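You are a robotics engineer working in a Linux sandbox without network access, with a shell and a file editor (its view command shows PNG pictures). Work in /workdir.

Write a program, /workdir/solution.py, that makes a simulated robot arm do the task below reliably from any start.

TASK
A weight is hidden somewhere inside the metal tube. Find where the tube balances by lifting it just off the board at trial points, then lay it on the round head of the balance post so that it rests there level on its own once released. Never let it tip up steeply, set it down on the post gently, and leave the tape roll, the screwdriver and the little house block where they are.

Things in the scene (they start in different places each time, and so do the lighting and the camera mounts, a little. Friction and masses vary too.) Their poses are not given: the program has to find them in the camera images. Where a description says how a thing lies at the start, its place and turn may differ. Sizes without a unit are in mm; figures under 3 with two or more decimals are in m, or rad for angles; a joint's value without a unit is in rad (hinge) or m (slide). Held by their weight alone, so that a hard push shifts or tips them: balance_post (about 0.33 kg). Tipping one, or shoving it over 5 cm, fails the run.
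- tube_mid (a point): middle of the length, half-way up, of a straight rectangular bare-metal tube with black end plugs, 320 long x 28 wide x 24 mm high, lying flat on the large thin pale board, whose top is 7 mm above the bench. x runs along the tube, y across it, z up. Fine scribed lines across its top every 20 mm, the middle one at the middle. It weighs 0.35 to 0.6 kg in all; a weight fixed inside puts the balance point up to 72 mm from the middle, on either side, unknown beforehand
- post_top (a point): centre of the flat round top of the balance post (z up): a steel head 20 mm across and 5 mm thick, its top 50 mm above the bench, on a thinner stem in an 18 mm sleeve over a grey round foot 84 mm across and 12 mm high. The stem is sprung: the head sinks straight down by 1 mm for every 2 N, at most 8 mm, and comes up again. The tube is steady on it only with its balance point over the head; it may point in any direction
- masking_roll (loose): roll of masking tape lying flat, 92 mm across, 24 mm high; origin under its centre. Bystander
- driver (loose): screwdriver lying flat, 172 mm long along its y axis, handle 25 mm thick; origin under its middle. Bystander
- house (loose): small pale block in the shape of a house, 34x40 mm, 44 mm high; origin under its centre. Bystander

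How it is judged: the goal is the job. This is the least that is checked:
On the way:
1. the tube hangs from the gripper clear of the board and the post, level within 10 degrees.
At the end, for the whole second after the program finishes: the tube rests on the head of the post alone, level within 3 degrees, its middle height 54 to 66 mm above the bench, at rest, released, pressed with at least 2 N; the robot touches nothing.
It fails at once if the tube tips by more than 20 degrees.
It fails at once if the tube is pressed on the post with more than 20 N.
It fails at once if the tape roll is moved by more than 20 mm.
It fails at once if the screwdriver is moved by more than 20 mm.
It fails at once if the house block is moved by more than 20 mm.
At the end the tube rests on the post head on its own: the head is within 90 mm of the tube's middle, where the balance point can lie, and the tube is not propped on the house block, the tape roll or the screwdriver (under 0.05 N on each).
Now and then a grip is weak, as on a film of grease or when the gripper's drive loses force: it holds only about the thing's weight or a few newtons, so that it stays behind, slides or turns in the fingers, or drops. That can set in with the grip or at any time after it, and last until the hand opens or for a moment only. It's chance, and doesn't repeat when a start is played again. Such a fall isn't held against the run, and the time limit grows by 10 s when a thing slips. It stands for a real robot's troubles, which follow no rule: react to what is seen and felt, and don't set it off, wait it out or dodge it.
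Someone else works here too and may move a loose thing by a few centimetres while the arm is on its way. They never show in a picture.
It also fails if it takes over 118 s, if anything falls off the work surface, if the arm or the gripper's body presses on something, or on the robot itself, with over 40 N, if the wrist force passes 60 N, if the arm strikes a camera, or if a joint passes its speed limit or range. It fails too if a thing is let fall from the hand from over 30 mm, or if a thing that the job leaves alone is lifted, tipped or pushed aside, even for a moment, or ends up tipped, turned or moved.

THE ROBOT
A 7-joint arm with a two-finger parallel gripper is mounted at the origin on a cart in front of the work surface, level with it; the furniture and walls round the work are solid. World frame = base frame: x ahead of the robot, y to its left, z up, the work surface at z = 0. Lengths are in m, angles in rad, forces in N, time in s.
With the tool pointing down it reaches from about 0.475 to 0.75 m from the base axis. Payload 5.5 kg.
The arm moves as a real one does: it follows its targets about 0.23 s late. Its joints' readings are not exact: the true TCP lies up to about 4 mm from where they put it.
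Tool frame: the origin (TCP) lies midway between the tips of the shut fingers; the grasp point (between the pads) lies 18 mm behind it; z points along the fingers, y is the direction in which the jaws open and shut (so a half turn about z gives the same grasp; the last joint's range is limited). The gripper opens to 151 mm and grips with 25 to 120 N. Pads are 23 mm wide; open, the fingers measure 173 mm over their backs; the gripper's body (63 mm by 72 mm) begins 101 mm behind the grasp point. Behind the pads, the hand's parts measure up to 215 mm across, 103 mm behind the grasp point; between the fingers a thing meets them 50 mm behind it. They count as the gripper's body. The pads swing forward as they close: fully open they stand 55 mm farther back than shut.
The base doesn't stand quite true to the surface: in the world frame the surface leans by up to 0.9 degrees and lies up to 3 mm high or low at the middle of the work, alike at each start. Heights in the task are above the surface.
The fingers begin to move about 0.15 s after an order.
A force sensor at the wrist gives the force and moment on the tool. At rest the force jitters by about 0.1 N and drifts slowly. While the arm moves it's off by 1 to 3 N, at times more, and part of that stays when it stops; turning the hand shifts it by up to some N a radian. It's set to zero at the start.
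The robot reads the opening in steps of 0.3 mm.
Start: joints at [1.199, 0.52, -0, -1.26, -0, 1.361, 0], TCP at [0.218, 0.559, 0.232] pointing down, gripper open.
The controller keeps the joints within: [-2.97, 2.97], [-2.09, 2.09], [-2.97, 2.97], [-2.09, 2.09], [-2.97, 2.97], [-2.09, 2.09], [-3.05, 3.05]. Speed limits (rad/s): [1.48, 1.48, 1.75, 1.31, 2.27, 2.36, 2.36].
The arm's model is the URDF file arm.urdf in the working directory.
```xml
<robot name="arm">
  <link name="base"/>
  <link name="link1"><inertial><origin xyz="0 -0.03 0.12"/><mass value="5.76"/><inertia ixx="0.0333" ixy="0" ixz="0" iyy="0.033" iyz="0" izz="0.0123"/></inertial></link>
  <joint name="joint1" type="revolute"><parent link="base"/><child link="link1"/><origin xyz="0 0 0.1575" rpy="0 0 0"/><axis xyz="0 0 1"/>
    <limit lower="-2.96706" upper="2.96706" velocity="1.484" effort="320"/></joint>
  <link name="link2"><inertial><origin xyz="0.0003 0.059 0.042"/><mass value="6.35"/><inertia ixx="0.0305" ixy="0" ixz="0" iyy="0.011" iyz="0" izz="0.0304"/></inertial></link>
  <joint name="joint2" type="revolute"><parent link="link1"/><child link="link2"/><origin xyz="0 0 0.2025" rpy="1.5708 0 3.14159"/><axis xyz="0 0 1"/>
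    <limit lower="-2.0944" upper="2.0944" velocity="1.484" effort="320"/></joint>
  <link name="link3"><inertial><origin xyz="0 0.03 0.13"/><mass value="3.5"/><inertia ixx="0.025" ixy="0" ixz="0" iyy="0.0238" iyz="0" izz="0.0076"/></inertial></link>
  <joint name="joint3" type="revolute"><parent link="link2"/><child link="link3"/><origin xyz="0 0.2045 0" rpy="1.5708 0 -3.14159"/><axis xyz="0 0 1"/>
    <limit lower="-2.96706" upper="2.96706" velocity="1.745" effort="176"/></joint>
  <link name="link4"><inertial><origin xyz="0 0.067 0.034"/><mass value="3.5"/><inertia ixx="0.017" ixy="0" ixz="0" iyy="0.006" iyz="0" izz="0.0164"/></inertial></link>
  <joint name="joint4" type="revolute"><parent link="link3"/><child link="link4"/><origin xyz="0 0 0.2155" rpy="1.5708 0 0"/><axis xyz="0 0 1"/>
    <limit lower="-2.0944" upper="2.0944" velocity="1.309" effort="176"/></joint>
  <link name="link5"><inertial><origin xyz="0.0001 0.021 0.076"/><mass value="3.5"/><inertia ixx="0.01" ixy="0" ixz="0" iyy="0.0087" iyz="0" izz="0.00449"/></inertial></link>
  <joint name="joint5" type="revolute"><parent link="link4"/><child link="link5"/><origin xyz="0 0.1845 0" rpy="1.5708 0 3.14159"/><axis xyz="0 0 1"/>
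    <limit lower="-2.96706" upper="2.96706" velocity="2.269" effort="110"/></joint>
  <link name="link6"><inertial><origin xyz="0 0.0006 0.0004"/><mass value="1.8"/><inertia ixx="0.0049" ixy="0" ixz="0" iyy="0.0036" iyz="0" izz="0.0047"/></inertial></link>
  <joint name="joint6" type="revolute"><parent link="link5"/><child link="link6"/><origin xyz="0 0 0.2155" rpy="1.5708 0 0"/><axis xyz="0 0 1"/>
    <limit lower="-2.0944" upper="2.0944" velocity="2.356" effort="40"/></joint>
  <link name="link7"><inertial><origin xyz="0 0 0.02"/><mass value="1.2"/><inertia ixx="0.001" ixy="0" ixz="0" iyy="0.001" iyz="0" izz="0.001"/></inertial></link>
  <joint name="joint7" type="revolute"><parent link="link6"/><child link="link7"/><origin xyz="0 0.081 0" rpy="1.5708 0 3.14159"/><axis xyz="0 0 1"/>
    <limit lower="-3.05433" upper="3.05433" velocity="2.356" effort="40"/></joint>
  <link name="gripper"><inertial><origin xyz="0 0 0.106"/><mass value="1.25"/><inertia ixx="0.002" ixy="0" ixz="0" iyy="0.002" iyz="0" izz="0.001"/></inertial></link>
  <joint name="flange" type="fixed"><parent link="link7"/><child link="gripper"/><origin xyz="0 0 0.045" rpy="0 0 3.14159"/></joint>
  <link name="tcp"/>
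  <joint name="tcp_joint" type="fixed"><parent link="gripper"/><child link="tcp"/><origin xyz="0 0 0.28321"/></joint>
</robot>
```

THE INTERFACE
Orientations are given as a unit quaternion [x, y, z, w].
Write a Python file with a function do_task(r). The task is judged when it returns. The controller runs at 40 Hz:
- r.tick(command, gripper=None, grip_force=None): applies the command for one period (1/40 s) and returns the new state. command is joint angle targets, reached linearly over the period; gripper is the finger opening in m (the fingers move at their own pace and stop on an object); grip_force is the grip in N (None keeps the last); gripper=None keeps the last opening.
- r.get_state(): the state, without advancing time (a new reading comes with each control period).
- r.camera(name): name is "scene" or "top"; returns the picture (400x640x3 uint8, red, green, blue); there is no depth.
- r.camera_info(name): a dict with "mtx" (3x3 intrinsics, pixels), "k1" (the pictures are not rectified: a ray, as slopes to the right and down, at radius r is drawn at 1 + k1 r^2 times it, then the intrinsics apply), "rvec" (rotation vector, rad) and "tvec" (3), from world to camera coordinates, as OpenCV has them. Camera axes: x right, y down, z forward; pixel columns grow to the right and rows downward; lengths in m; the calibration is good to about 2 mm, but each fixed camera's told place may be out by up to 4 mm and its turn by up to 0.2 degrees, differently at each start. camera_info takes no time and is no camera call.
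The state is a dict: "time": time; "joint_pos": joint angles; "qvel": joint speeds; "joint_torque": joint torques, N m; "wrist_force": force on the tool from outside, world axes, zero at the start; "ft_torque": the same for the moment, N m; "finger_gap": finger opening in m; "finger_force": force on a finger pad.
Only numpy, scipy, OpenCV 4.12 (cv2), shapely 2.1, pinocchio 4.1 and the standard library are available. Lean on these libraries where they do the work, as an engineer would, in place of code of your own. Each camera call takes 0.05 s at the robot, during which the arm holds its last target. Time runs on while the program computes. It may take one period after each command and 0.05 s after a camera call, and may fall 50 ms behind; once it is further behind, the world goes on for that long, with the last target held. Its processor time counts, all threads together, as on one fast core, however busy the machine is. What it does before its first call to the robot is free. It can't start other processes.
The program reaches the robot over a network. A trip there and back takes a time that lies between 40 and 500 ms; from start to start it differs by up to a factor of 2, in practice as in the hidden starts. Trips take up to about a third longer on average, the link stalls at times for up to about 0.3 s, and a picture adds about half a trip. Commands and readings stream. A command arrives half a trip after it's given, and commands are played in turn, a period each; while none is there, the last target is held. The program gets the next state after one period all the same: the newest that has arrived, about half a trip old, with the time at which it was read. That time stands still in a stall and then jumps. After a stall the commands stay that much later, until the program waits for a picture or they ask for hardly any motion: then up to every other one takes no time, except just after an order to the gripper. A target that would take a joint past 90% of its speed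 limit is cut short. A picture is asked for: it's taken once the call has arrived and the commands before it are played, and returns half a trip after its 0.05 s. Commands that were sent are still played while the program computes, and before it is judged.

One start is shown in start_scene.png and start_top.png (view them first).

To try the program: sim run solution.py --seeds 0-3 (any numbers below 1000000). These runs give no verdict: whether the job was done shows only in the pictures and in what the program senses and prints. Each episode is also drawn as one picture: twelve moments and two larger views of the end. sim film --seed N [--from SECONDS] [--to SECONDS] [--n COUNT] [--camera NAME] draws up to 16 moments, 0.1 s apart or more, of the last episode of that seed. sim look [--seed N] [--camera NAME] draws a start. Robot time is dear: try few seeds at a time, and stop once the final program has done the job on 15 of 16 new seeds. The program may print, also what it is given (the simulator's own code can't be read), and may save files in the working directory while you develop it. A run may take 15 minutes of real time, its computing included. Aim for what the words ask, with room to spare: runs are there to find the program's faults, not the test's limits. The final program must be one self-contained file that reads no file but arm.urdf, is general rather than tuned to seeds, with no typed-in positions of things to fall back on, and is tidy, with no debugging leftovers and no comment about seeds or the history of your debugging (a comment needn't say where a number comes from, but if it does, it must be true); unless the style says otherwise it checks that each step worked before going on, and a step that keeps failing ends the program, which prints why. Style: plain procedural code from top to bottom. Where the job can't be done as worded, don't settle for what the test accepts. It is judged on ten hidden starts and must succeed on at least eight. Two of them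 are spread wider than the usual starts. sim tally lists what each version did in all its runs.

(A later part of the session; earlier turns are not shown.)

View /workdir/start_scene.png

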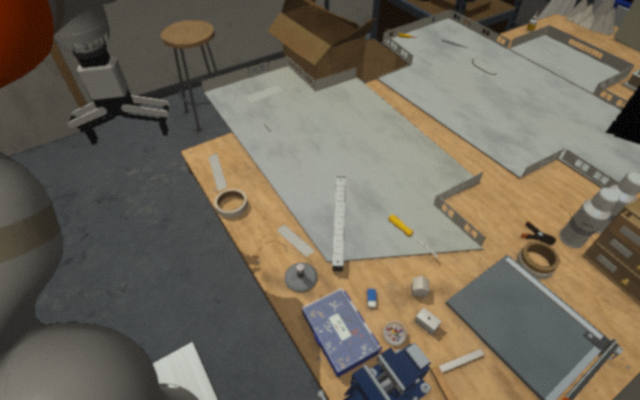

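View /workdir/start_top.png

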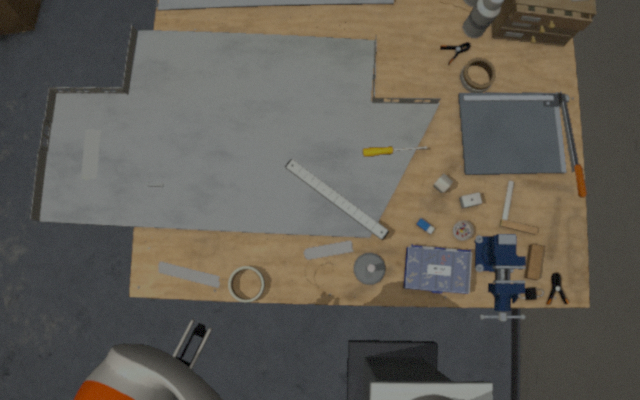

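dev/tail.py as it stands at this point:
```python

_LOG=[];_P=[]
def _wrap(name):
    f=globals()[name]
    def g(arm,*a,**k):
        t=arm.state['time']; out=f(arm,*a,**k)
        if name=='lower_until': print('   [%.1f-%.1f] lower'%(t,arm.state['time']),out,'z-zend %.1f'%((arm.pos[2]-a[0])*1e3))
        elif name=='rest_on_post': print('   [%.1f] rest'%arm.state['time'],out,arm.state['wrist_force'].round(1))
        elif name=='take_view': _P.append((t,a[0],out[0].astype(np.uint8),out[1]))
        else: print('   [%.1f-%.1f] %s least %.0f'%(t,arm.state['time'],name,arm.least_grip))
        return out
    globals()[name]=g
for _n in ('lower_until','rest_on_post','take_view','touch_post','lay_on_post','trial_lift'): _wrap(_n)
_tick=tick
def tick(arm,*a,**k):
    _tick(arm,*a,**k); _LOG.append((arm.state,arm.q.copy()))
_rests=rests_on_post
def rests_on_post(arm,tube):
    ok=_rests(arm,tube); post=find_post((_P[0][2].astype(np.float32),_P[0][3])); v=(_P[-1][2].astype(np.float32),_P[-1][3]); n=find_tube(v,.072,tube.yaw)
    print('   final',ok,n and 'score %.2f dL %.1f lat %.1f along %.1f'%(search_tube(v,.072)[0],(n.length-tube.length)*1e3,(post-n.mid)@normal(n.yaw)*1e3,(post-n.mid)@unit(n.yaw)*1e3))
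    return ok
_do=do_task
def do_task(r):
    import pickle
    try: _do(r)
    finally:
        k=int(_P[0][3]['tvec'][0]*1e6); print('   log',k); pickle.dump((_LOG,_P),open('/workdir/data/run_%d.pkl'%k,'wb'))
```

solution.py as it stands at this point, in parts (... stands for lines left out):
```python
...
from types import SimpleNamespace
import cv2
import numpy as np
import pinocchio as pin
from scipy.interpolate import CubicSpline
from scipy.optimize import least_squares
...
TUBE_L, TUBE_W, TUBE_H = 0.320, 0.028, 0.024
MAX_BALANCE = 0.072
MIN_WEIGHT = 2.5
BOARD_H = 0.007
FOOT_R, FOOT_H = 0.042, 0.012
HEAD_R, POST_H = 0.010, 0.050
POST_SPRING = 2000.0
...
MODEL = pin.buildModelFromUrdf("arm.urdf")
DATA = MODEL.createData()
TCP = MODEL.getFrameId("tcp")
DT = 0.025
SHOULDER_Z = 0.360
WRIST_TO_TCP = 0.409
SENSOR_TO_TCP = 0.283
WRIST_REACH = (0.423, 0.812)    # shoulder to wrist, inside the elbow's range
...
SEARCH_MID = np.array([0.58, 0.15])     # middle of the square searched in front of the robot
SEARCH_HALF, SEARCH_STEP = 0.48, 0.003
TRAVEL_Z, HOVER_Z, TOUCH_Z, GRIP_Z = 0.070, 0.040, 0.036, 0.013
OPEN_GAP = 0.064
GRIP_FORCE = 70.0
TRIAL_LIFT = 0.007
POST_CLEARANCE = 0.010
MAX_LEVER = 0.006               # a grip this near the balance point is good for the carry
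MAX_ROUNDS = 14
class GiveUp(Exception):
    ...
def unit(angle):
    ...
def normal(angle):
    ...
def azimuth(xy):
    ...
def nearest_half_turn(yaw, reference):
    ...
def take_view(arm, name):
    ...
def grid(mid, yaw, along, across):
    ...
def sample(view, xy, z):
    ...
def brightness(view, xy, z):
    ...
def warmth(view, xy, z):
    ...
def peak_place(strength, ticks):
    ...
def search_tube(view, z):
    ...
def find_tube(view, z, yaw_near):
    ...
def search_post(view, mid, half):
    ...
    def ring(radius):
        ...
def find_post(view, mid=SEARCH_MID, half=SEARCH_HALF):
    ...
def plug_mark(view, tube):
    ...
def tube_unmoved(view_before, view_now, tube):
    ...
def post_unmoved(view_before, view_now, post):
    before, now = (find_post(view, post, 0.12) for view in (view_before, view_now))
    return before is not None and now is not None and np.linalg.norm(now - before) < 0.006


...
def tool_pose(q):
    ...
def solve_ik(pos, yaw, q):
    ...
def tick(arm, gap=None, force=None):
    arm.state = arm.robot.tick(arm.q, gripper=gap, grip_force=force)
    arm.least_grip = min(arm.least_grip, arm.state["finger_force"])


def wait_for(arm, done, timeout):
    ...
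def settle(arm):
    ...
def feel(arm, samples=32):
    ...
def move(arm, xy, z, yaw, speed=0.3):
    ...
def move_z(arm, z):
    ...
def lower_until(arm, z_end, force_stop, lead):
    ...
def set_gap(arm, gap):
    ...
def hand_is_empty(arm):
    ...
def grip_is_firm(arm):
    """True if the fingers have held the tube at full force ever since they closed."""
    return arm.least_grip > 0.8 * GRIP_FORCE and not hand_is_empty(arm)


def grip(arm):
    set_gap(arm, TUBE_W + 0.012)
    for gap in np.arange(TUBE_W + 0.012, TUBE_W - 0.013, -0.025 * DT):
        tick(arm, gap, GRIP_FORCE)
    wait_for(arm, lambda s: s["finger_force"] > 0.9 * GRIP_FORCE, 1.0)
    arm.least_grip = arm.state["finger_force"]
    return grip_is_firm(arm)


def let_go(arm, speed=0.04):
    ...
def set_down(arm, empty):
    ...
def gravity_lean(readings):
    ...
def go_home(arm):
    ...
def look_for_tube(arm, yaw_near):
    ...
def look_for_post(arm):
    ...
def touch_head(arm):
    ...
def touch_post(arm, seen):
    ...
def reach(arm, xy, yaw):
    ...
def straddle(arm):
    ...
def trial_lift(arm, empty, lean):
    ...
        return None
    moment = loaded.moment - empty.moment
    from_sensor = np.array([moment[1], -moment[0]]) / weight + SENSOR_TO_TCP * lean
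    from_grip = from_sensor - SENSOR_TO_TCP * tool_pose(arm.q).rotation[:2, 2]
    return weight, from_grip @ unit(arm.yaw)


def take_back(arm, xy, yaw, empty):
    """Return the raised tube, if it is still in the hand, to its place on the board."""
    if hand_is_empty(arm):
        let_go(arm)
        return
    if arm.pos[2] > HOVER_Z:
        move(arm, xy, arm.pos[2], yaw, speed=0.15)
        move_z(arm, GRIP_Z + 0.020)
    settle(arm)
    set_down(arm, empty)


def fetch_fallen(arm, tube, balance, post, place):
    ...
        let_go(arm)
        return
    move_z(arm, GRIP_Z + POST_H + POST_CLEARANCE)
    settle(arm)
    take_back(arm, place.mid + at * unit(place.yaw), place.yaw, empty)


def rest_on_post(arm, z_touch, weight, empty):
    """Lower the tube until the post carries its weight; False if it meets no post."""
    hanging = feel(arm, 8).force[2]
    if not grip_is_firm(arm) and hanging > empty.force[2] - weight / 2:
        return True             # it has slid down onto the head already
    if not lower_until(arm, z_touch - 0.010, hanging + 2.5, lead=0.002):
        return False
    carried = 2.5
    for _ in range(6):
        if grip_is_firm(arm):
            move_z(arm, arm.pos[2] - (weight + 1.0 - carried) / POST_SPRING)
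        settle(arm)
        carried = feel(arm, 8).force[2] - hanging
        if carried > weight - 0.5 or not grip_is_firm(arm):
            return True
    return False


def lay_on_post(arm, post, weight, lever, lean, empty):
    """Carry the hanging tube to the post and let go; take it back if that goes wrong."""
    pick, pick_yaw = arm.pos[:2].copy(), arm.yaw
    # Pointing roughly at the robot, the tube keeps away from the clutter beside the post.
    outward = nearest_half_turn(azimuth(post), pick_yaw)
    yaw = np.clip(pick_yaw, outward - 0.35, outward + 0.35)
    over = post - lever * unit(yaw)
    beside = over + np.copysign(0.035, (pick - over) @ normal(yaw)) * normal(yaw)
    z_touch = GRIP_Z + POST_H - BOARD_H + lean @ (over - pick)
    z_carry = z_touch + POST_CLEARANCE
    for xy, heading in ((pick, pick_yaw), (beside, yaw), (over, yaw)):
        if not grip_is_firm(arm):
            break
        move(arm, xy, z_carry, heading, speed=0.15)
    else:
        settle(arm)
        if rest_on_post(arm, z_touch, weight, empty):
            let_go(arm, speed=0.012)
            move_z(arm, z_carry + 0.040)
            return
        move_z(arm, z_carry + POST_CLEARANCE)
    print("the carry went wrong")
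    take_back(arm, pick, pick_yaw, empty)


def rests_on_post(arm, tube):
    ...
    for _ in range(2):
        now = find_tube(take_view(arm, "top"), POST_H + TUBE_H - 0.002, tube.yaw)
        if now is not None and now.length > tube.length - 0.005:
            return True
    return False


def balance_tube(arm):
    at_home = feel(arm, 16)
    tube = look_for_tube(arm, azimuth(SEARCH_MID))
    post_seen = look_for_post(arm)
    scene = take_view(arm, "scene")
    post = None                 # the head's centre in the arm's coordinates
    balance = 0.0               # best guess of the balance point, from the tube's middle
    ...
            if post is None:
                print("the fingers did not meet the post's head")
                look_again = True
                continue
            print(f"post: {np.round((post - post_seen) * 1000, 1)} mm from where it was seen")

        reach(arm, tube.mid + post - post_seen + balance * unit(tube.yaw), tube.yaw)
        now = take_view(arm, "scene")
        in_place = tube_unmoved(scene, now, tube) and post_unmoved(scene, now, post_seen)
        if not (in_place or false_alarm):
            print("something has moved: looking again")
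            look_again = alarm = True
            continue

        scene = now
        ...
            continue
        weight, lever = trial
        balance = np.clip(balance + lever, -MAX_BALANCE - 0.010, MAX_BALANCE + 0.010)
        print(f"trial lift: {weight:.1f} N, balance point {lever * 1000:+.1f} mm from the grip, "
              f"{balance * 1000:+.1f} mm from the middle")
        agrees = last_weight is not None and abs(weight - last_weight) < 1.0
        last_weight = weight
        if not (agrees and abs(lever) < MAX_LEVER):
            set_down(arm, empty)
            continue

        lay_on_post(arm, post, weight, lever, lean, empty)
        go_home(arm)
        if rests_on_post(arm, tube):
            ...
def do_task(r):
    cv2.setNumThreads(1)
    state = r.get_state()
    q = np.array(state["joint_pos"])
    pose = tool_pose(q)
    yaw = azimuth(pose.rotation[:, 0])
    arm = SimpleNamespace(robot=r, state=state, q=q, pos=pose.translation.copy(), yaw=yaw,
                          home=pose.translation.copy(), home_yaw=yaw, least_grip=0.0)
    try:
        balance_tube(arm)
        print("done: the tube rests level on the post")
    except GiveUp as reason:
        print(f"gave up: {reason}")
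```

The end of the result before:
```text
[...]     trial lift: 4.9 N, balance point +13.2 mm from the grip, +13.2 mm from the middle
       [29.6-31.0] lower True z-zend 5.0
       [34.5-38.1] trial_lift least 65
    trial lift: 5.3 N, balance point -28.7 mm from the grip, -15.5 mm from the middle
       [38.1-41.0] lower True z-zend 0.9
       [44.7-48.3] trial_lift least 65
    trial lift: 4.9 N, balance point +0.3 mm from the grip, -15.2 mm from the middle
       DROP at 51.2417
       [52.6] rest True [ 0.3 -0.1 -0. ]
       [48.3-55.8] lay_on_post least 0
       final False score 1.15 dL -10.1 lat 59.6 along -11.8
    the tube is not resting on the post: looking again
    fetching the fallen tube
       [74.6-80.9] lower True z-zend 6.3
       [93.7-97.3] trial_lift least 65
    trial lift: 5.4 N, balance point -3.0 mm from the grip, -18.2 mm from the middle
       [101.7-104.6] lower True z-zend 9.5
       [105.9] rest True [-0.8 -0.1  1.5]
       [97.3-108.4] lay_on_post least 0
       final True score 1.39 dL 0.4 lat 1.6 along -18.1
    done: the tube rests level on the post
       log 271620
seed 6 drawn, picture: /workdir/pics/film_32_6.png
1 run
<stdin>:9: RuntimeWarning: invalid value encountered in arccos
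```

```bash
cd /workdir; cat > dev/a3.py <<'E'
import sys,pickle; sys.path[:0]=['.']
from solution import *
np.set_printoptions(precision=2,suppress=True,linewidth=200)
L,P=pickle.load(open('data/run_%s.pkl'%sys.argv[1],'rb'))
F=np.array([np.linalg.norm(s['wrist_force']) for s,_ in L]); print('peak',F.max(),L[F.argmax()][0]['time'])
for a,b,st in eval(sys.argv[2]):
  for s,q in [x for x in L if a<x[0]['time']<b][::st]:
    print('%.2f z %.1f gap %.1f ff %.0f'%(s['time'],tool_pose(s['joint_pos']).translation[2]*1e3,s['finger_gap']*1e3,s['finger_force']),s['wrist_force'],s['ft_torque'])
E
python3 dev/a3.py 271620 "[(27,31.5,5),(80.3,82,3)]"
cat > dev/a4.py <<'E'
import sys,pickle,glob; sys.path[:0]=['.']
from solution import *
np.set_printoptions(precision=1,suppress=True,linewidth=200)
for f in sorted(glob.glob('data/run_*')):
    L,P=pickle.load(open(f,'rb')); V=[(p[2].astype(np.float32),p[3]) for p in P]
    p=find_post(V[0]); S=[find_post(v,p,.12) for v,x in zip(V,P) if x[1]=='scene']
    print(f,[None if s is None else round(float(np.linalg.norm(s-S[0])*1e3),1) for s in S[1:]])
E
python3 dev/a4.py
```

View /workdir/pics/film_32_6.png

```text
peak 37.3682079960225 69.7583
27.02 z 13.0 gap 39.6 ff 0 [-0.14  0.34  0.45] [-0.02 -0.    0.  ]
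27.14 z 13.0 gap 36.6 ff 0 [-0.09  0.26  0.47] [ 0.   -0.01  0.01]
27.27 z 13.0 gap 33.3 ff 0 [-0.14  0.27  0.5 ] [-0.01 -0.01 -0.  ]
27.39 z 13.0 gap 30.3 ff 0 [-1.67  0.49  1.25] [0.09 0.33 0.02]
27.52 z 13.1 gap 27.3 ff 13 [-2.61 -0.    7.29] [-0.06  0.65  0.08]
27.64 z 13.5 gap 25.5 ff 50 [-3.3  -1.02 13.63] [-0.41  0.93  0.04]
27.77 z 13.7 gap 24.3 ff 70 [-3.54 -1.2  17.7 ] [-0.48  1.04  0.04]
27.89 z 13.7 gap 24.3 ff 70 [-3.57 -1.17 17.67] [-0.5   1.    0.04]
28.02 z 13.7 gap 24.3 ff 70 [-3.52 -1.14 17.62] [-0.47  1.01  0.03]
28.14 z 13.7 gap 24.3 ff 70 [-3.27 -0.94 15.28] [-0.43  0.89  0.04]
28.27 z 13.9 gap 24.0 ff 71 [ 0.74  0.91 -2.04] [ 0.08 -0.24  0.02]
28.39 z 15.0 gap 24.0 ff 71 [ 0.12 -0.15 -5.01] [ 0.06 -0.04 -0.01]
28.52 z 17.0 gap 24.0 ff 71 [-0.09 -0.14 -4.87] [ 0.08 -0.06  0.  ]
28.64 z 18.6 gap 24.0 ff 71 [-0.15 -0.24 -4.87] [ 0.07 -0.05 -0.  ]
28.77 z 19.4 gap 22.8 ff 79 [-0.13 -0.18 -3.93] [-0.14  0.07  0.01]
28.89 z 19.7 gap 22.8 ff 79 [-0.17 -0.38 -4.2 ] [-0.09  0.04  0.01]
29.02 z 19.7 gap 22.8 ff 79 [-0.21 -0.35 -4.34] [-0.08  0.01  0.  ]
29.14 z 19.8 gap 22.8 ff 79 [-0.17 -0.48 -4.52] [-0.08  0.01 -0.  ]
29.27 z 19.8 gap 22.8 ff 79 [-0.25 -0.47 -4.33] [-0.07  0.02  0.01]
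29.39 z 19.8 gap 22.8 ff 79 [-0.18 -0.4  -4.48] [-0.06  0.01 -0.01]
29.52 z 19.8 gap 22.8 ff 79 [-0.19 -0.48 -4.4 ] [-0.06  0.01 -0.01]
29.64 z 19.8 gap 22.8 ff 79 [-0.12 -0.4  -4.5 ] [-0.08  0.   -0.02]
29.77 z 19.8 gap 22.8 ff 79 [-0.27 -0.44 -4.47] [-0.07  0.01 -0.02]
29.89 z 19.8 gap 22.8 ff 79 [-0.19 -0.47 -4.45] [-0.06  0.01  0.01]
30.02 z 19.8 gap 22.8 ff 79 [-0.09 -0.47 -4.43] [-0.07  0.02 -0.01]
30.14 z 19.6 gap 22.8 ff 79 [ 0.02 -0.29 -4.04] [-0.02 -0.04  0.01]
30.27 z 19.4 gap 22.8 ff 79 [ 0.12 -0.04 -3.64] [-0.04 -0.01  0.01]
30.39 z 19.1 gap 22.8 ff 79 [-0.18 -0.24 -3.21] [-0.06  0.01 -0.03]
30.52 z 18.9 gap 22.8 ff 79 [-0.02  0.1  -2.58] [-0.09  0.03 -0.01]
30.64 z 18.6 gap 22.8 ff 79 [-0.02  0.26 -2.28] [-0.11  0.04 -0.01]
30.77 z 18.3 gap 22.8 ff 79 [ 0.13  0.3  -1.89] [-0.13  0.06 -0.02]
30.89 z 18.1 gap 22.8 ff 79 [ 0.11  0.5  -0.96] [-0.13  0.07 -0.02]
31.02 z 17.9 gap 22.8 ff 80 [-1.09  0.24  4.19] [-0.34  0.41 -0.02]
31.14 z 17.9 gap 22.8 ff 81 [-2.68 -0.44  9.77] [-0.55  0.85 -0.03]
31.27 z 17.8 gap 22.8 ff 82 [-4.09 -1.01 15.35] [-0.8   1.27 -0.03]
31.39 z 17.9 gap 22.8 ff 81 [-2.39 -0.45  8.02] [-0.57  0.78 -0.02]
80.31 z 20.4 gap 23.4 ff 72 [-0.16  0.28 -4.19] [-0.25  0.14 -0.01]
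80.38 z 20.2 gap 23.4 ff 72 [-0.28  0.37 -3.47] [-0.25  0.18 -0.01]
80.46 z 20.0 gap 23.4 ff 72 [-0.13  0.49 -2.75] [-0.23  0.19 -0.04]
80.53 z 19.9 gap 23.4 ff 72 [-0.22  0.63 -2.25] [-0.25  0.23 -0.03]
80.61 z 19.8 gap 23.4 ff 72 [-0.2   0.76 -1.37] [-0.2   0.26 -0.03]
80.68 z 19.6 gap 23.4 ff 73 [-0.08  0.88 -0.62] [-0.18  0.3  -0.04]
80.76 z 19.5 gap 23.4 ff 73 [-0.06  0.76  0.1 ] [-0.19  0.29 -0.04]
80.83 z 19.3 gap 23.4 ff 73 [0.01 0.97 0.69] [-0.18  0.34 -0.04]
80.91 z 19.2 gap 23.4 ff 73 [-0.01  1.09  1.67] [-0.16  0.38 -0.05]
80.98 z 19.1 gap 23.4 ff 73 [-0.19  1.35  2.93] [-0.15  0.46 -0.06]
81.06 z 19.0 gap 23.4 ff 73 [-0.65  1.09  6.38] [-0.2   0.71 -0.05]
81.13 z 19.0 gap 23.4 ff 74 [-1.45  0.72  9.73] [-0.29  0.99 -0.04]
81.21 z 18.9 gap 23.4 ff 74 [-1.76  0.61 10.73] [-0.32  1.12 -0.03]
81.28 z 19.0 gap 23.4 ff 73 [-1.03  0.98  5.19] [-0.24  0.82 -0.04]
81.36 z 19.1 gap 23.4 ff 70 [-0.12  0.87  1.59] [-0.31  0.5  -0.06]
81.43 z 19.1 gap 26.1 ff 35 [ 0.72  0.44 -3.28] [-0.32  0.14 -0.01]
81.51 z 19.1 gap 28.8 ff 0 [-0.13 -0.22 -0.43] [-0.04  0.02  0.  ]
81.58 z 19.2 gap 31.8 ff 0 [0.02 0.03 0.35] [ 0.   -0.    0.01]
81.66 z 19.2 gap 37.2 ff 0 [-0.03  0.11  0.21] [-0.   -0.    0.01]
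81.73 z 19.3 gap 48.9 ff 0 [-0.05  0.16  0.16] [ 0.02  0.01 -0.  ]
81.81 z 19.3 gap 60.9 ff 0 [-0.09  0.08  0.38] [-0.02  0.01  0.  ]
81.88 z 19.3 gap 63.9 ff 0 [0.07 0.12 0.17] [ 0.01 -0.    0.01]
81.96 z 19.3 gap 63.9 ff 0 [0.   0.06 0.04] [0.01 0.02 0.01]
data/run_271620.pkl [2.4, 2.7, 2.5, 1.0, 1.2]
data/run_298460.pkl [2.0, 2.0]
data/run_302733.pkl [1.4, 1.4, 1.2, 1.3, 1.3, 1.2]
data/run_303534.pkl [1.8, 1.4, 1.7, 1.7]
data/run_303743.pkl [2.1, 1.8, 1.2, 1.9]
data/run_304496.pkl [1.2, 1.2]
data/run_312067.pkl [0.8, 1.0, 0.8, 0.8]
```

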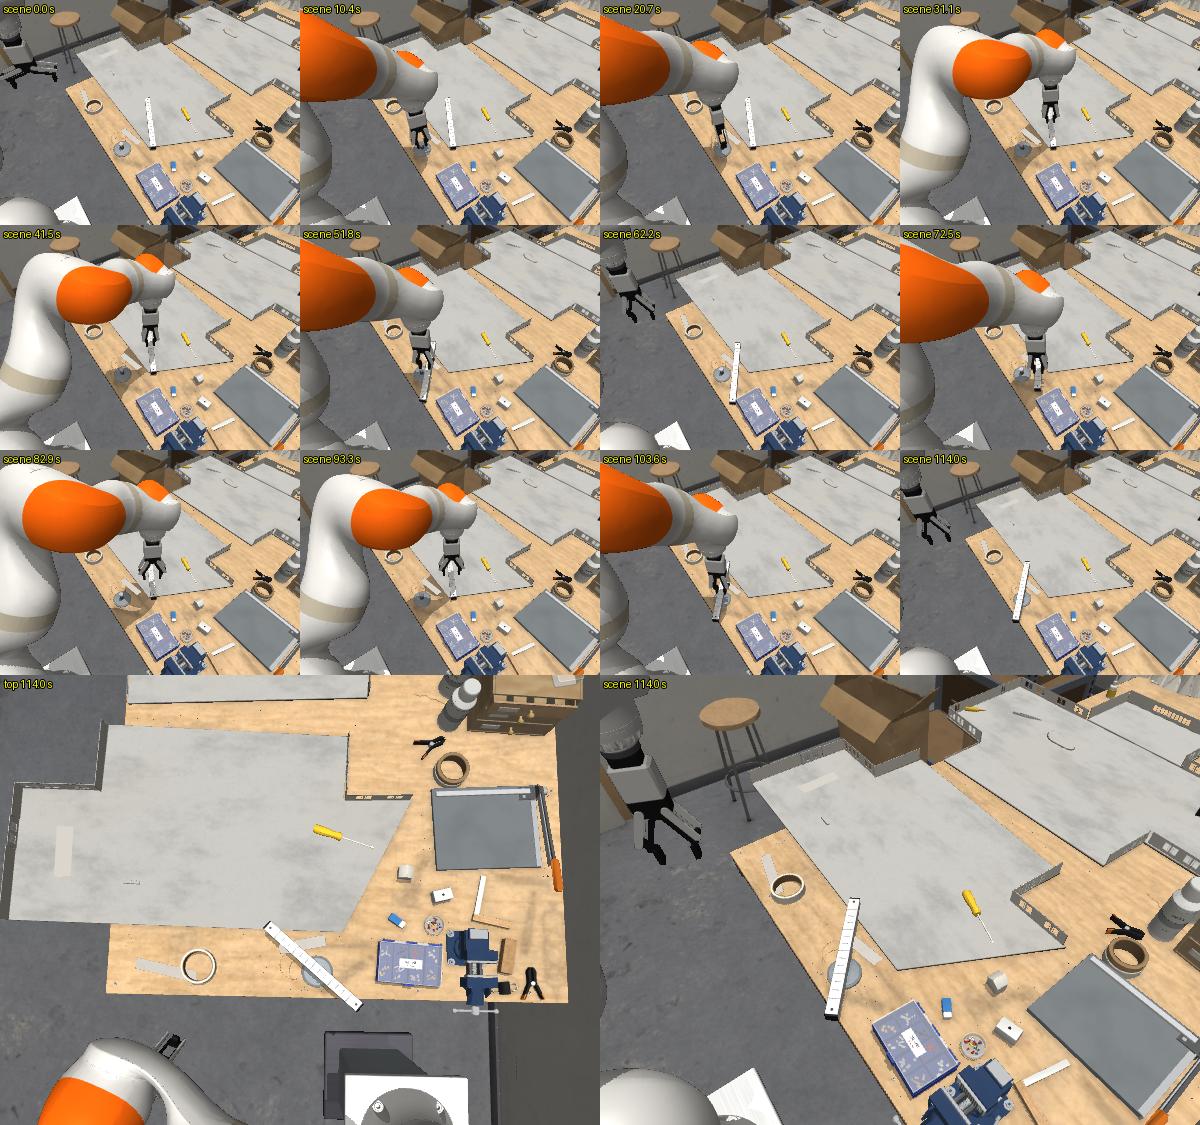

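```bash
cd /workdir; python3 dev/a3.py 271620 "[(69.2,71.5,5)]"; python3 - <<'E'
s=open('solution.py').read()
def rep(a,b):
    global s
    assert s.count(a)==1,(a,s.count(a)); s=s.replace(a,b)
rep('''    arm.least_grip = min(arm.least_grip, arm.state["finger_force"])
''','''    arm.least_grip = min(arm.least_grip, arm.state["finger_force"])
    arm.most_grip = max(arm.most_grip, arm.state["finger_force"])
''')
rep('''    return arm.least_grip > 0.8 * GRIP_FORCE and not hand_is_empty(arm)
''','''    return arm.least_grip > 0.8 * GRIP_FORCE and not hand_is_empty(arm)


def grip_is_steady(arm):
    """Firm, and without the jump in finger force that comes with a brief slip."""
    return grip_is_firm(arm) and arm.most_grip < 1.09 * GRIP_FORCE
''')
rep('''    arm.least_grip = arm.state["finger_force"]
''','''    arm.least_grip = arm.most_grip = arm.state["finger_force"]
''')
rep('''home_yaw=yaw, least_grip=0.0)''','''home_yaw=yaw,
                          least_grip=0.0, most_grip=0.0)''')
rep('''        if not grip_is_firm(arm):
            break
        move(arm, xy, z_carry''','''        if not grip_is_steady(arm):
            break
        move(arm, xy, z_carry''')
rep("if not (agrees and abs(lever) < MAX_LEVER):","if not (agrees and abs(lever) < MAX_LEVER and grip_is_steady(arm)):")
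a=s.index('def take_back(');b=s.index('def rest_on_post')
s=s[:a]+'''def tube_hangs(arm, empty):
    settle(arm)
    return not hand_is_empty(arm) and feel(arm, 4).force[2] < empty.force[2] - MIN_WEIGHT / 2


def take_back(arm, xy, yaw, empty):
    """Return the raised tube to its place on the board and let go; False if it was lost."""
    if arm.pos[2] > HOVER_Z and tube_hangs(arm, empty):
        move(arm, xy, arm.pos[2], yaw, speed=0.15)
        if tube_hangs(arm, empty):
            move_z(arm, GRIP_Z + 0.017)
    if not tube_hangs(arm, empty):
        let_go(arm)
        return False
    set_down(arm, empty)
    return True


def fetch_fallen(arm, tube, place, balance, post, camera_error):
    """Bring a fallen tube back to its place on the board, gripping it clear of the post."""
    mid = tube.mid + camera_error
    at = balance
    post_at = (post - mid) @ unit(tube.yaw)
    post_aside = abs((post - mid) @ normal(tube.yaw))
    room = FOOT_R + 0.016
    if post_aside < OPEN_GAP / 2 + room and abs(at - post_at) < room:
        at = post_at + np.copysign(room, at - post_at)
    reach(arm, mid + at * unit(tube.yaw), tube.yaw)
    empty = straddle(arm)
    if not grip(arm):
        let_go(arm)
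        return False
    move_z(arm, GRIP_Z + POST_H + POST_CLEARANCE)
    return take_back(arm, place.mid + camera_error + at * unit(place.yaw), place.yaw, empty)


'''+s[b:]
a=s.index('def balance_tube(');b=s.index('        now = take_view(arm, "scene")\n        in_place')
s=s[:a]+'''def locate_post(arm):
    """The post's place as the top camera sees it, and as the fingers find it."""
    for _ in range(2):
        go_home(arm)
        seen = look_for_post(arm)
        touched = touch_post(arm, seen)
        if touched is not None:
            return seen, touched
    raise GiveUp("the fingers do not meet the post's head")


def balance_tube(arm):
    at_home = feel(arm, 16)
    tube = look_for_tube(arm, azimuth(SEARCH_MID))
    scene = take_view(arm, "scene")
    post_seen, post = locate_post(arm)
    camera_error = post - post_seen
    print(f"post touched {np.round(camera_error * 1000, 1)} mm from where it was seen")

    balance = 0.0               # best guess of the balance point, from the tube's middle
    last_weight = None
    picked_from = None          # where the tube lay before a carry that went wrong
    look_again = alarm = False
    false_alarm = False         # the arm spoils the scene camera's view of things that are in place
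    for _ in range(MAX_ROUNDS):
        if look_again:
            go_home(arm)
            before, tube = tube, look_for_tube(arm, tube.yaw)
            if picked_from is not None and np.linalg.norm(tube.mid - picked_from.mid) > 0.025:
                print("fetching the fallen tube")
                if not fetch_fallen(arm, tube, picked_from, balance, post, camera_error):
                    continue
                tube = picked_from
            else:
                post_now = look_for_post(arm)
                if np.linalg.norm(post_now - post_seen) > 0.004:
                    post_seen, post = post_now, post_now + camera_error
                elif alarm and np.linalg.norm(tube.mid - before.mid) < 0.004:
                    false_alarm = True
                scene = take_view(arm, "scene")
            picked_from, look_again, alarm = None, False, False

        reach(arm, tube.mid + camera_error + balance * unit(tube.yaw), tube.yaw)
'''+s[b:]
rep("np.linalg.norm(now - before) < 0.006","np.linalg.norm(now - before) < 0.005")
open('solution.py','w').write(s)
t=open('dev/tail.py').read()
t=t.replace("least %.0f'%(t,arm.state['time'],name,arm.least_grip)","grip %.0f-%.0f'%(t,arm.state['time'],name,arm.least_grip,arm.most_grip)")
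open('dev/tail.py','w').write(t)
E
(cat solution.py dev/tail.py dev/drop.py; echo "DROP_AT=0.06") > dev/drop_7.py; sim run dev/drop_7.py --seeds 7-8
cat solution.py dev/tail.py > dev/dbg.py; sim run dev/dbg.py --seeds 9-14
```

```text
peak 37.3682079960225 69.7583
69.21 z 13.0 gap 36.0 ff 0 [0.28 0.29 0.15] [-0.01 -0.01 -0.  ]
69.33 z 13.0 gap 32.7 ff 0 [0.18 0.21 0.05] [ 0.   -0.01 -0.01]
69.46 z 13.0 gap 29.7 ff 1 [-2.58  2.3   2.7 ] [0.68 0.8  0.04]
69.58 z 13.1 gap 27.0 ff 19 [-3.28  0.78 13.14] [ 0.13  1.08 -0.02]
69.71 z 13.4 gap 24.9 ff 54 [-6.35 -0.33 29.69] [-0.27  2.06 -0.04]
69.83 z 13.5 gap 24.0 ff 69 [-6.96 -0.79 33.57] [-0.33  2.31 -0.05]
69.96 z 13.5 gap 24.0 ff 69 [-7.   -0.77 33.55] [-0.32  2.31 -0.01]
70.08 z 13.5 gap 24.0 ff 69 [-6.91 -0.82 33.54] [-0.35  2.31 -0.01]
70.21 z 13.6 gap 23.7 ff 69 [-5.94 -0.5  25.98] [-0.21  2.   -0.01]
70.33 z 14.7 gap 23.4 ff 72 [-1.02  1.02 -4.37] [ 0.17  0.3  -0.09]
70.46 z 19.6 gap 23.4 ff 72 [-1.05 -0.7  -6.72] [-0.01  0.45 -0.08]
70.58 z 28.7 gap 23.4 ff 72 [-2.49  0.36 -6.75] [ 0.16  0.58 -0.12]
70.71 z 40.6 gap 23.4 ff 72 [-2.44  1.26 -6.02] [ 0.26  0.73 -0.16]
70.83 z 52.9 gap 23.4 ff 72 [ 1.03  0.07 -4.73] [-0.12  0.19  0.02]
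70.96 z 62.9 gap 23.4 ff 72 [-0.16 -0.28 -4.7 ] [-0.21  0.15 -0.  ]
71.08 z 68.9 gap 23.4 ff 72 [-0.28 -0.15 -4.05] [-0.21  0.17 -0.01]
71.21 z 71.5 gap 23.4 ff 72 [ 0.2   0.31 -4.49] [-0.21  0.15  0.01]
71.33 z 72.4 gap 23.4 ff 72 [ 0.03  0.28 -4.62] [-0.22  0.15 -0.  ]
71.46 z 72.7 gap 23.4 ff 72 [-0.01  0.22 -4.85] [-0.22  0.15  0.02]
seed 7: ran (106.62 s, 2.12 s of it while the program computed)
  peaks (forces smoothed over 0.04 s; joint_speed as a share of its limit): {'wrist_N': 18.75, 'joint_speed': 0.6}
  printed:
       [0.4-19.0] touch_post grip 0-0
    post touched [-0.5  1.5] mm from where it was seen
       [24.8-28.4] trial_lift grip 66-71
    trial lift: 3.6 N, balance point -47.5 mm from the grip, -47.5 mm from the middle
       [28.4-31.3] lower True z-zend 0.9
       [34.9-38.5] trial_lift grip 39-70
    the grip did not hold: gripping again
       [38.5-39.0] lower True z-zend 6.8
       [42.2-46.2] trial_lift grip 65-71
    trial lift: 3.8 N, balance point +1.3 mm from the grip, -46.2 mm from the middle
       DROP at 48.0583
    the carry went wrong
       [46.2-50.8] lay_on_post grip 0-71
       final False score 1.11 dL -8.7 lat 69.1 along -58.9
    the tube is not resting on the post: looking again
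    fetching the fallen tube
       [68.6-73.5] lower True z-zend 6.3
    something has moved: looking again
       [87.6-91.2] trial_lift grip 66-71
    trial lift: 3.7 N, balance point +0.3 mm from the grip, -45.9 mm from the middle
       [95.2-97.9] lower True z-zend 9.8
       [99.2] rest True [-0.1 -0.9  0.2]
       [91.2-101.8] lay_on_post grip 0-72
       final True score 1.40 dL 0.2 lat -4.4 along -45.9
    done: the tube rests level on the post
       log 280538
seed 8: ran (107.32 s, 2.14 s of it while the program computed)
  peaks (forces smoothed over 0.04 s; joint_speed as a share of its limit): {'wrist_N': 23.72, 'joint_speed': 0.6}; upsets: ['balance_tube was moved 16 mm at 20.8 s']
  printed:
       [0.4-19.8] touch_post grip 0-6
    post touched [0.8 2.2] mm from where it was seen
    something has moved: looking again
       [36.0-39.5] trial_lift grip 65-71
    trial lift: 4.8 N, balance point +14.5 mm from the grip, +14.5 mm from the middle
       [39.5-42.4] lower True z-zend 0.9
       [45.7-49.2] trial_lift grip 64-71
    trial lift: 4.7 N, balance point +0.7 mm from the grip, +15.2 mm from the middle
       DROP at 51.975
    the carry went wrong
       [49.2-55.0] lay_on_post grip 0-71
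       final False score 1.08 dL -7.9 lat 20.8 along -26.6
    the tube is not resting on the post: looking again
    fetching the fallen tube
       [75.3-82.3] lower False z-zend 0.0
       [85.7-89.4] trial_lift grip 66-71
    trial lift: 4.8 N, balance point -0.5 mm from the grip, +14.7 mm from the middle
       [94.7-97.5] lower True z-zend 9.5
       [98.8] rest True [-0.7 -0.5  1.4]
       [89.4-101.6] lay_on_post grip 0-72
       final True score 1.39 dL 1.7 lat 0.1 along 14.9
    done: the tube rests level on the post
       log 301834
seed 7 drawn, picture: /workdir/pics/film_34_7.png
seed 8 drawn, picture: /workdir/pics/film_34_8.png
2 run
seed 9: ran (64.59 s, 1.11 s of it while the program computed)
  peaks (forces smoothed over 0.04 s; joint_speed as a share of its limit): {'wrist_N': 23.19, 'joint_speed': 0.6}; upsets: ['balance_tube was moved 22 mm at 20.8 s']
  printed:
       [0.4-19.7] touch_post grip 0-0
    post touched [-2.5  1.1] mm from where it was seen
    something has moved: looking again
       [34.6-38.2] trial_lift grip 65-72
    trial lift: 5.3 N, balance point -58.2 mm from the grip, -58.2 mm from the middle
       [38.2-41.0] lower True z-zend 0.9
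       [44.7-48.2] trial_lift grip 65-72
    trial lift: 4.8 N, balance point +1.0 mm from the grip, -57.2 mm from the middle
       [52.3-54.9] lower True z-zend 9.6
       [56.2] rest True [-0.9 -0.9  0.3]
       [48.2-58.7] lay_on_post grip 0-72
       final True score 1.40 dL -0.2 lat 0.3 along -57.5
    done: the tube rests level on the post
       log 303317
seed 10: ran (67.58 s, 0.89 s of it while the program computed)
  peaks (forces smoothed over 0.04 s; joint_speed as a share of its limit): {'wrist_N': 17.24, 'joint_speed': 0.6}
  printed:
       [0.4-21.0] touch_post grip 0-14
    post touched [0. 0.] mm from where it was seen
       [26.9-30.5] trial_lift grip 65-71
    trial lift: 3.8 N, balance point -0.3 mm from the grip, -0.3 mm from the middle
       [30.5-32.9] lower True z-zend 2.2
       [36.1-39.7] trial_lift grip 64-72
    trial lift: 5.3 N, balance point +47.1 mm from the grip, +46.8 mm from the middle
       [39.7-42.6] lower True z-zend 0.9
       [46.3-49.9] trial_lift grip 65-72
    trial lift: 4.9 N, balance point +2.9 mm from the grip, +49.7 mm from the middle
       [55.3-58.0] lower True z-zend 9.5
       [59.3] rest True [-0.6 -0.6  0.9]
       [49.9-61.9] lay_on_post grip 0-72
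       final True score 1.40 dL 1.0 lat -0.3 along 50.0
    done: the tube rests level on the post
       log 290213
seed 11: ran (54.19 s, 0.88 s of it while the program computed)
  peaks (forces smoothed over 0.04 s; joint_speed as a share of its limit): {'wrist_N': 19.79, 'joint_speed': 0.61}
  printed:
       [0.4-18.1] touch_post grip 0-0
    post touched [4.6 1.9] mm from where it was seen
       [24.5-28.0] trial_lift grip 66-71
    trial lift: 3.8 N, balance point -49.3 mm from the grip, -49.3 mm from the middle
       [28.0-30.8] lower True z-zend 0.9
       [34.3-37.8] trial_lift grip 66-71
    trial lift: 4.1 N, balance point +0.3 mm from the grip, -49.0 mm from the middle
       [42.1-44.6] lower True z-zend 9.7
       [45.9] rest True [-0.6 -0.8  0.5]
       [37.8-48.4] lay_on_post grip 0-72
       final True score 1.30 dL 0.5 lat -0.4 along -49.7
    done: the tube rests level on the post
       log 290739
seed 12: ran (67.0 s, 0.92 s of it while the program computed)
  peaks (forces smoothed over 0.04 s; joint_speed as a share of its limit): {'wrist_N': 17.71, 'joint_speed': 0.6}
  printed:
       [0.4-21.2] touch_post grip 0-17
    post touched [0. 0.] mm from where it was seen
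       [27.4-31.1] trial_lift grip 8-65
    the grip did not hold: gripping again
       [31.1-31.9] lower True z-zend 6.2
       [35.2-38.8] trial_lift grip 64-71
    trial lift: 5.2 N, balance point +34.6 mm from the grip, +34.6 mm from the middle
       [38.8-41.8] lower True z-zend 0.9
       [45.6-49.3] trial_lift grip 69-71
    trial lift: 4.4 N, balance point +2.4 mm from the grip, +37.0 mm from the middle
       [54.5-57.4] lower True z-zend 9.5
       [58.8] rest True [-1.2 -0.4  0.3]
       [49.3-61.3] lay_on_post grip 0-72
       final True score 1.40 dL 0.4 lat -0.9 along 36.9
    done: the tube rests level on the post
       log 271581
seed 13: ran (63.46 s, 1.12 s of it while the program computed)
  peaks (forces smoothed over 0.04 s; joint_speed as a share of its limit): {'wrist_N': 21.68, 'joint_speed': 0.6}; upsets: ['balance_tube was moved 32 mm at 3.5 s']
  printed:
       [0.4-18.9] touch_post grip 0-0
    post touched [-0.8  1.4] mm from where it was seen
    something has moved: looking again
       [34.6-38.1] trial_lift grip 65-72
    trial lift: 5.0 N, balance point -58.9 mm from the grip, -58.9 mm from the middle
       [38.1-41.1] lower True z-zend 0.9
       [44.8-48.3] trial_lift grip 65-72
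    trial lift: 4.6 N, balance point +0.1 mm from the grip, -58.8 mm from the middle
       [52.2-54.9] lower True z-zend 9.5
       [56.2] rest True [-0.1 -0.6  0.7]
       [48.3-58.7] lay_on_post grip 0-72
       final True score 1.40 dL -0.2 lat 1.1 along -59.0
    done: the tube rests level on the post
       log 312098
seed 14: ran (55.19 s, 0.96 s of it while the program computed)
  peaks (forces smoothed over 0.04 s; joint_speed as a share of its limit): {'wrist_N': 19.07, 'joint_speed': 0.61}
  printed:
       [0.4-19.5] touch_post grip 0-3
    post touched [ 1.8 -0.6] mm from where it was seen
       [25.7-29.2] trial_lift grip 66-72
    trial lift: 5.1 N, balance point -6.2 mm from the grip, -6.2 mm from the middle
       [29.2-32.0] lower True z-zend 1.0
       [35.1-38.6] trial_lift grip 66-72
    trial lift: 5.3 N, balance point -1.1 mm from the grip, -7.2 mm from the middle
       [43.3-45.8] lower True z-zend 9.6
       [47.1] rest True [-0.6 -0.5  0.6]
       [38.6-49.6] lay_on_post grip 0-72
       final True score 1.36 dL 1.6 lat -1.5 along -7.0
    done: the tube rests level on the post
       log 312637
seed 9 drawn, picture: /workdir/pics/film_40_9.png
seed 10 drawn, picture: /workdir/pics/film_40_10.png
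seed 11 drawn, picture: /workdir/pics/film_40_11.png
seed 12 drawn, picture: /workdir/pics/film_40_12.png
seed 13 drawn, picture: /workdir/pics/film_40_13.png
seed 14 drawn, picture: /workdir/pics/film_40_14.png
6 run
```

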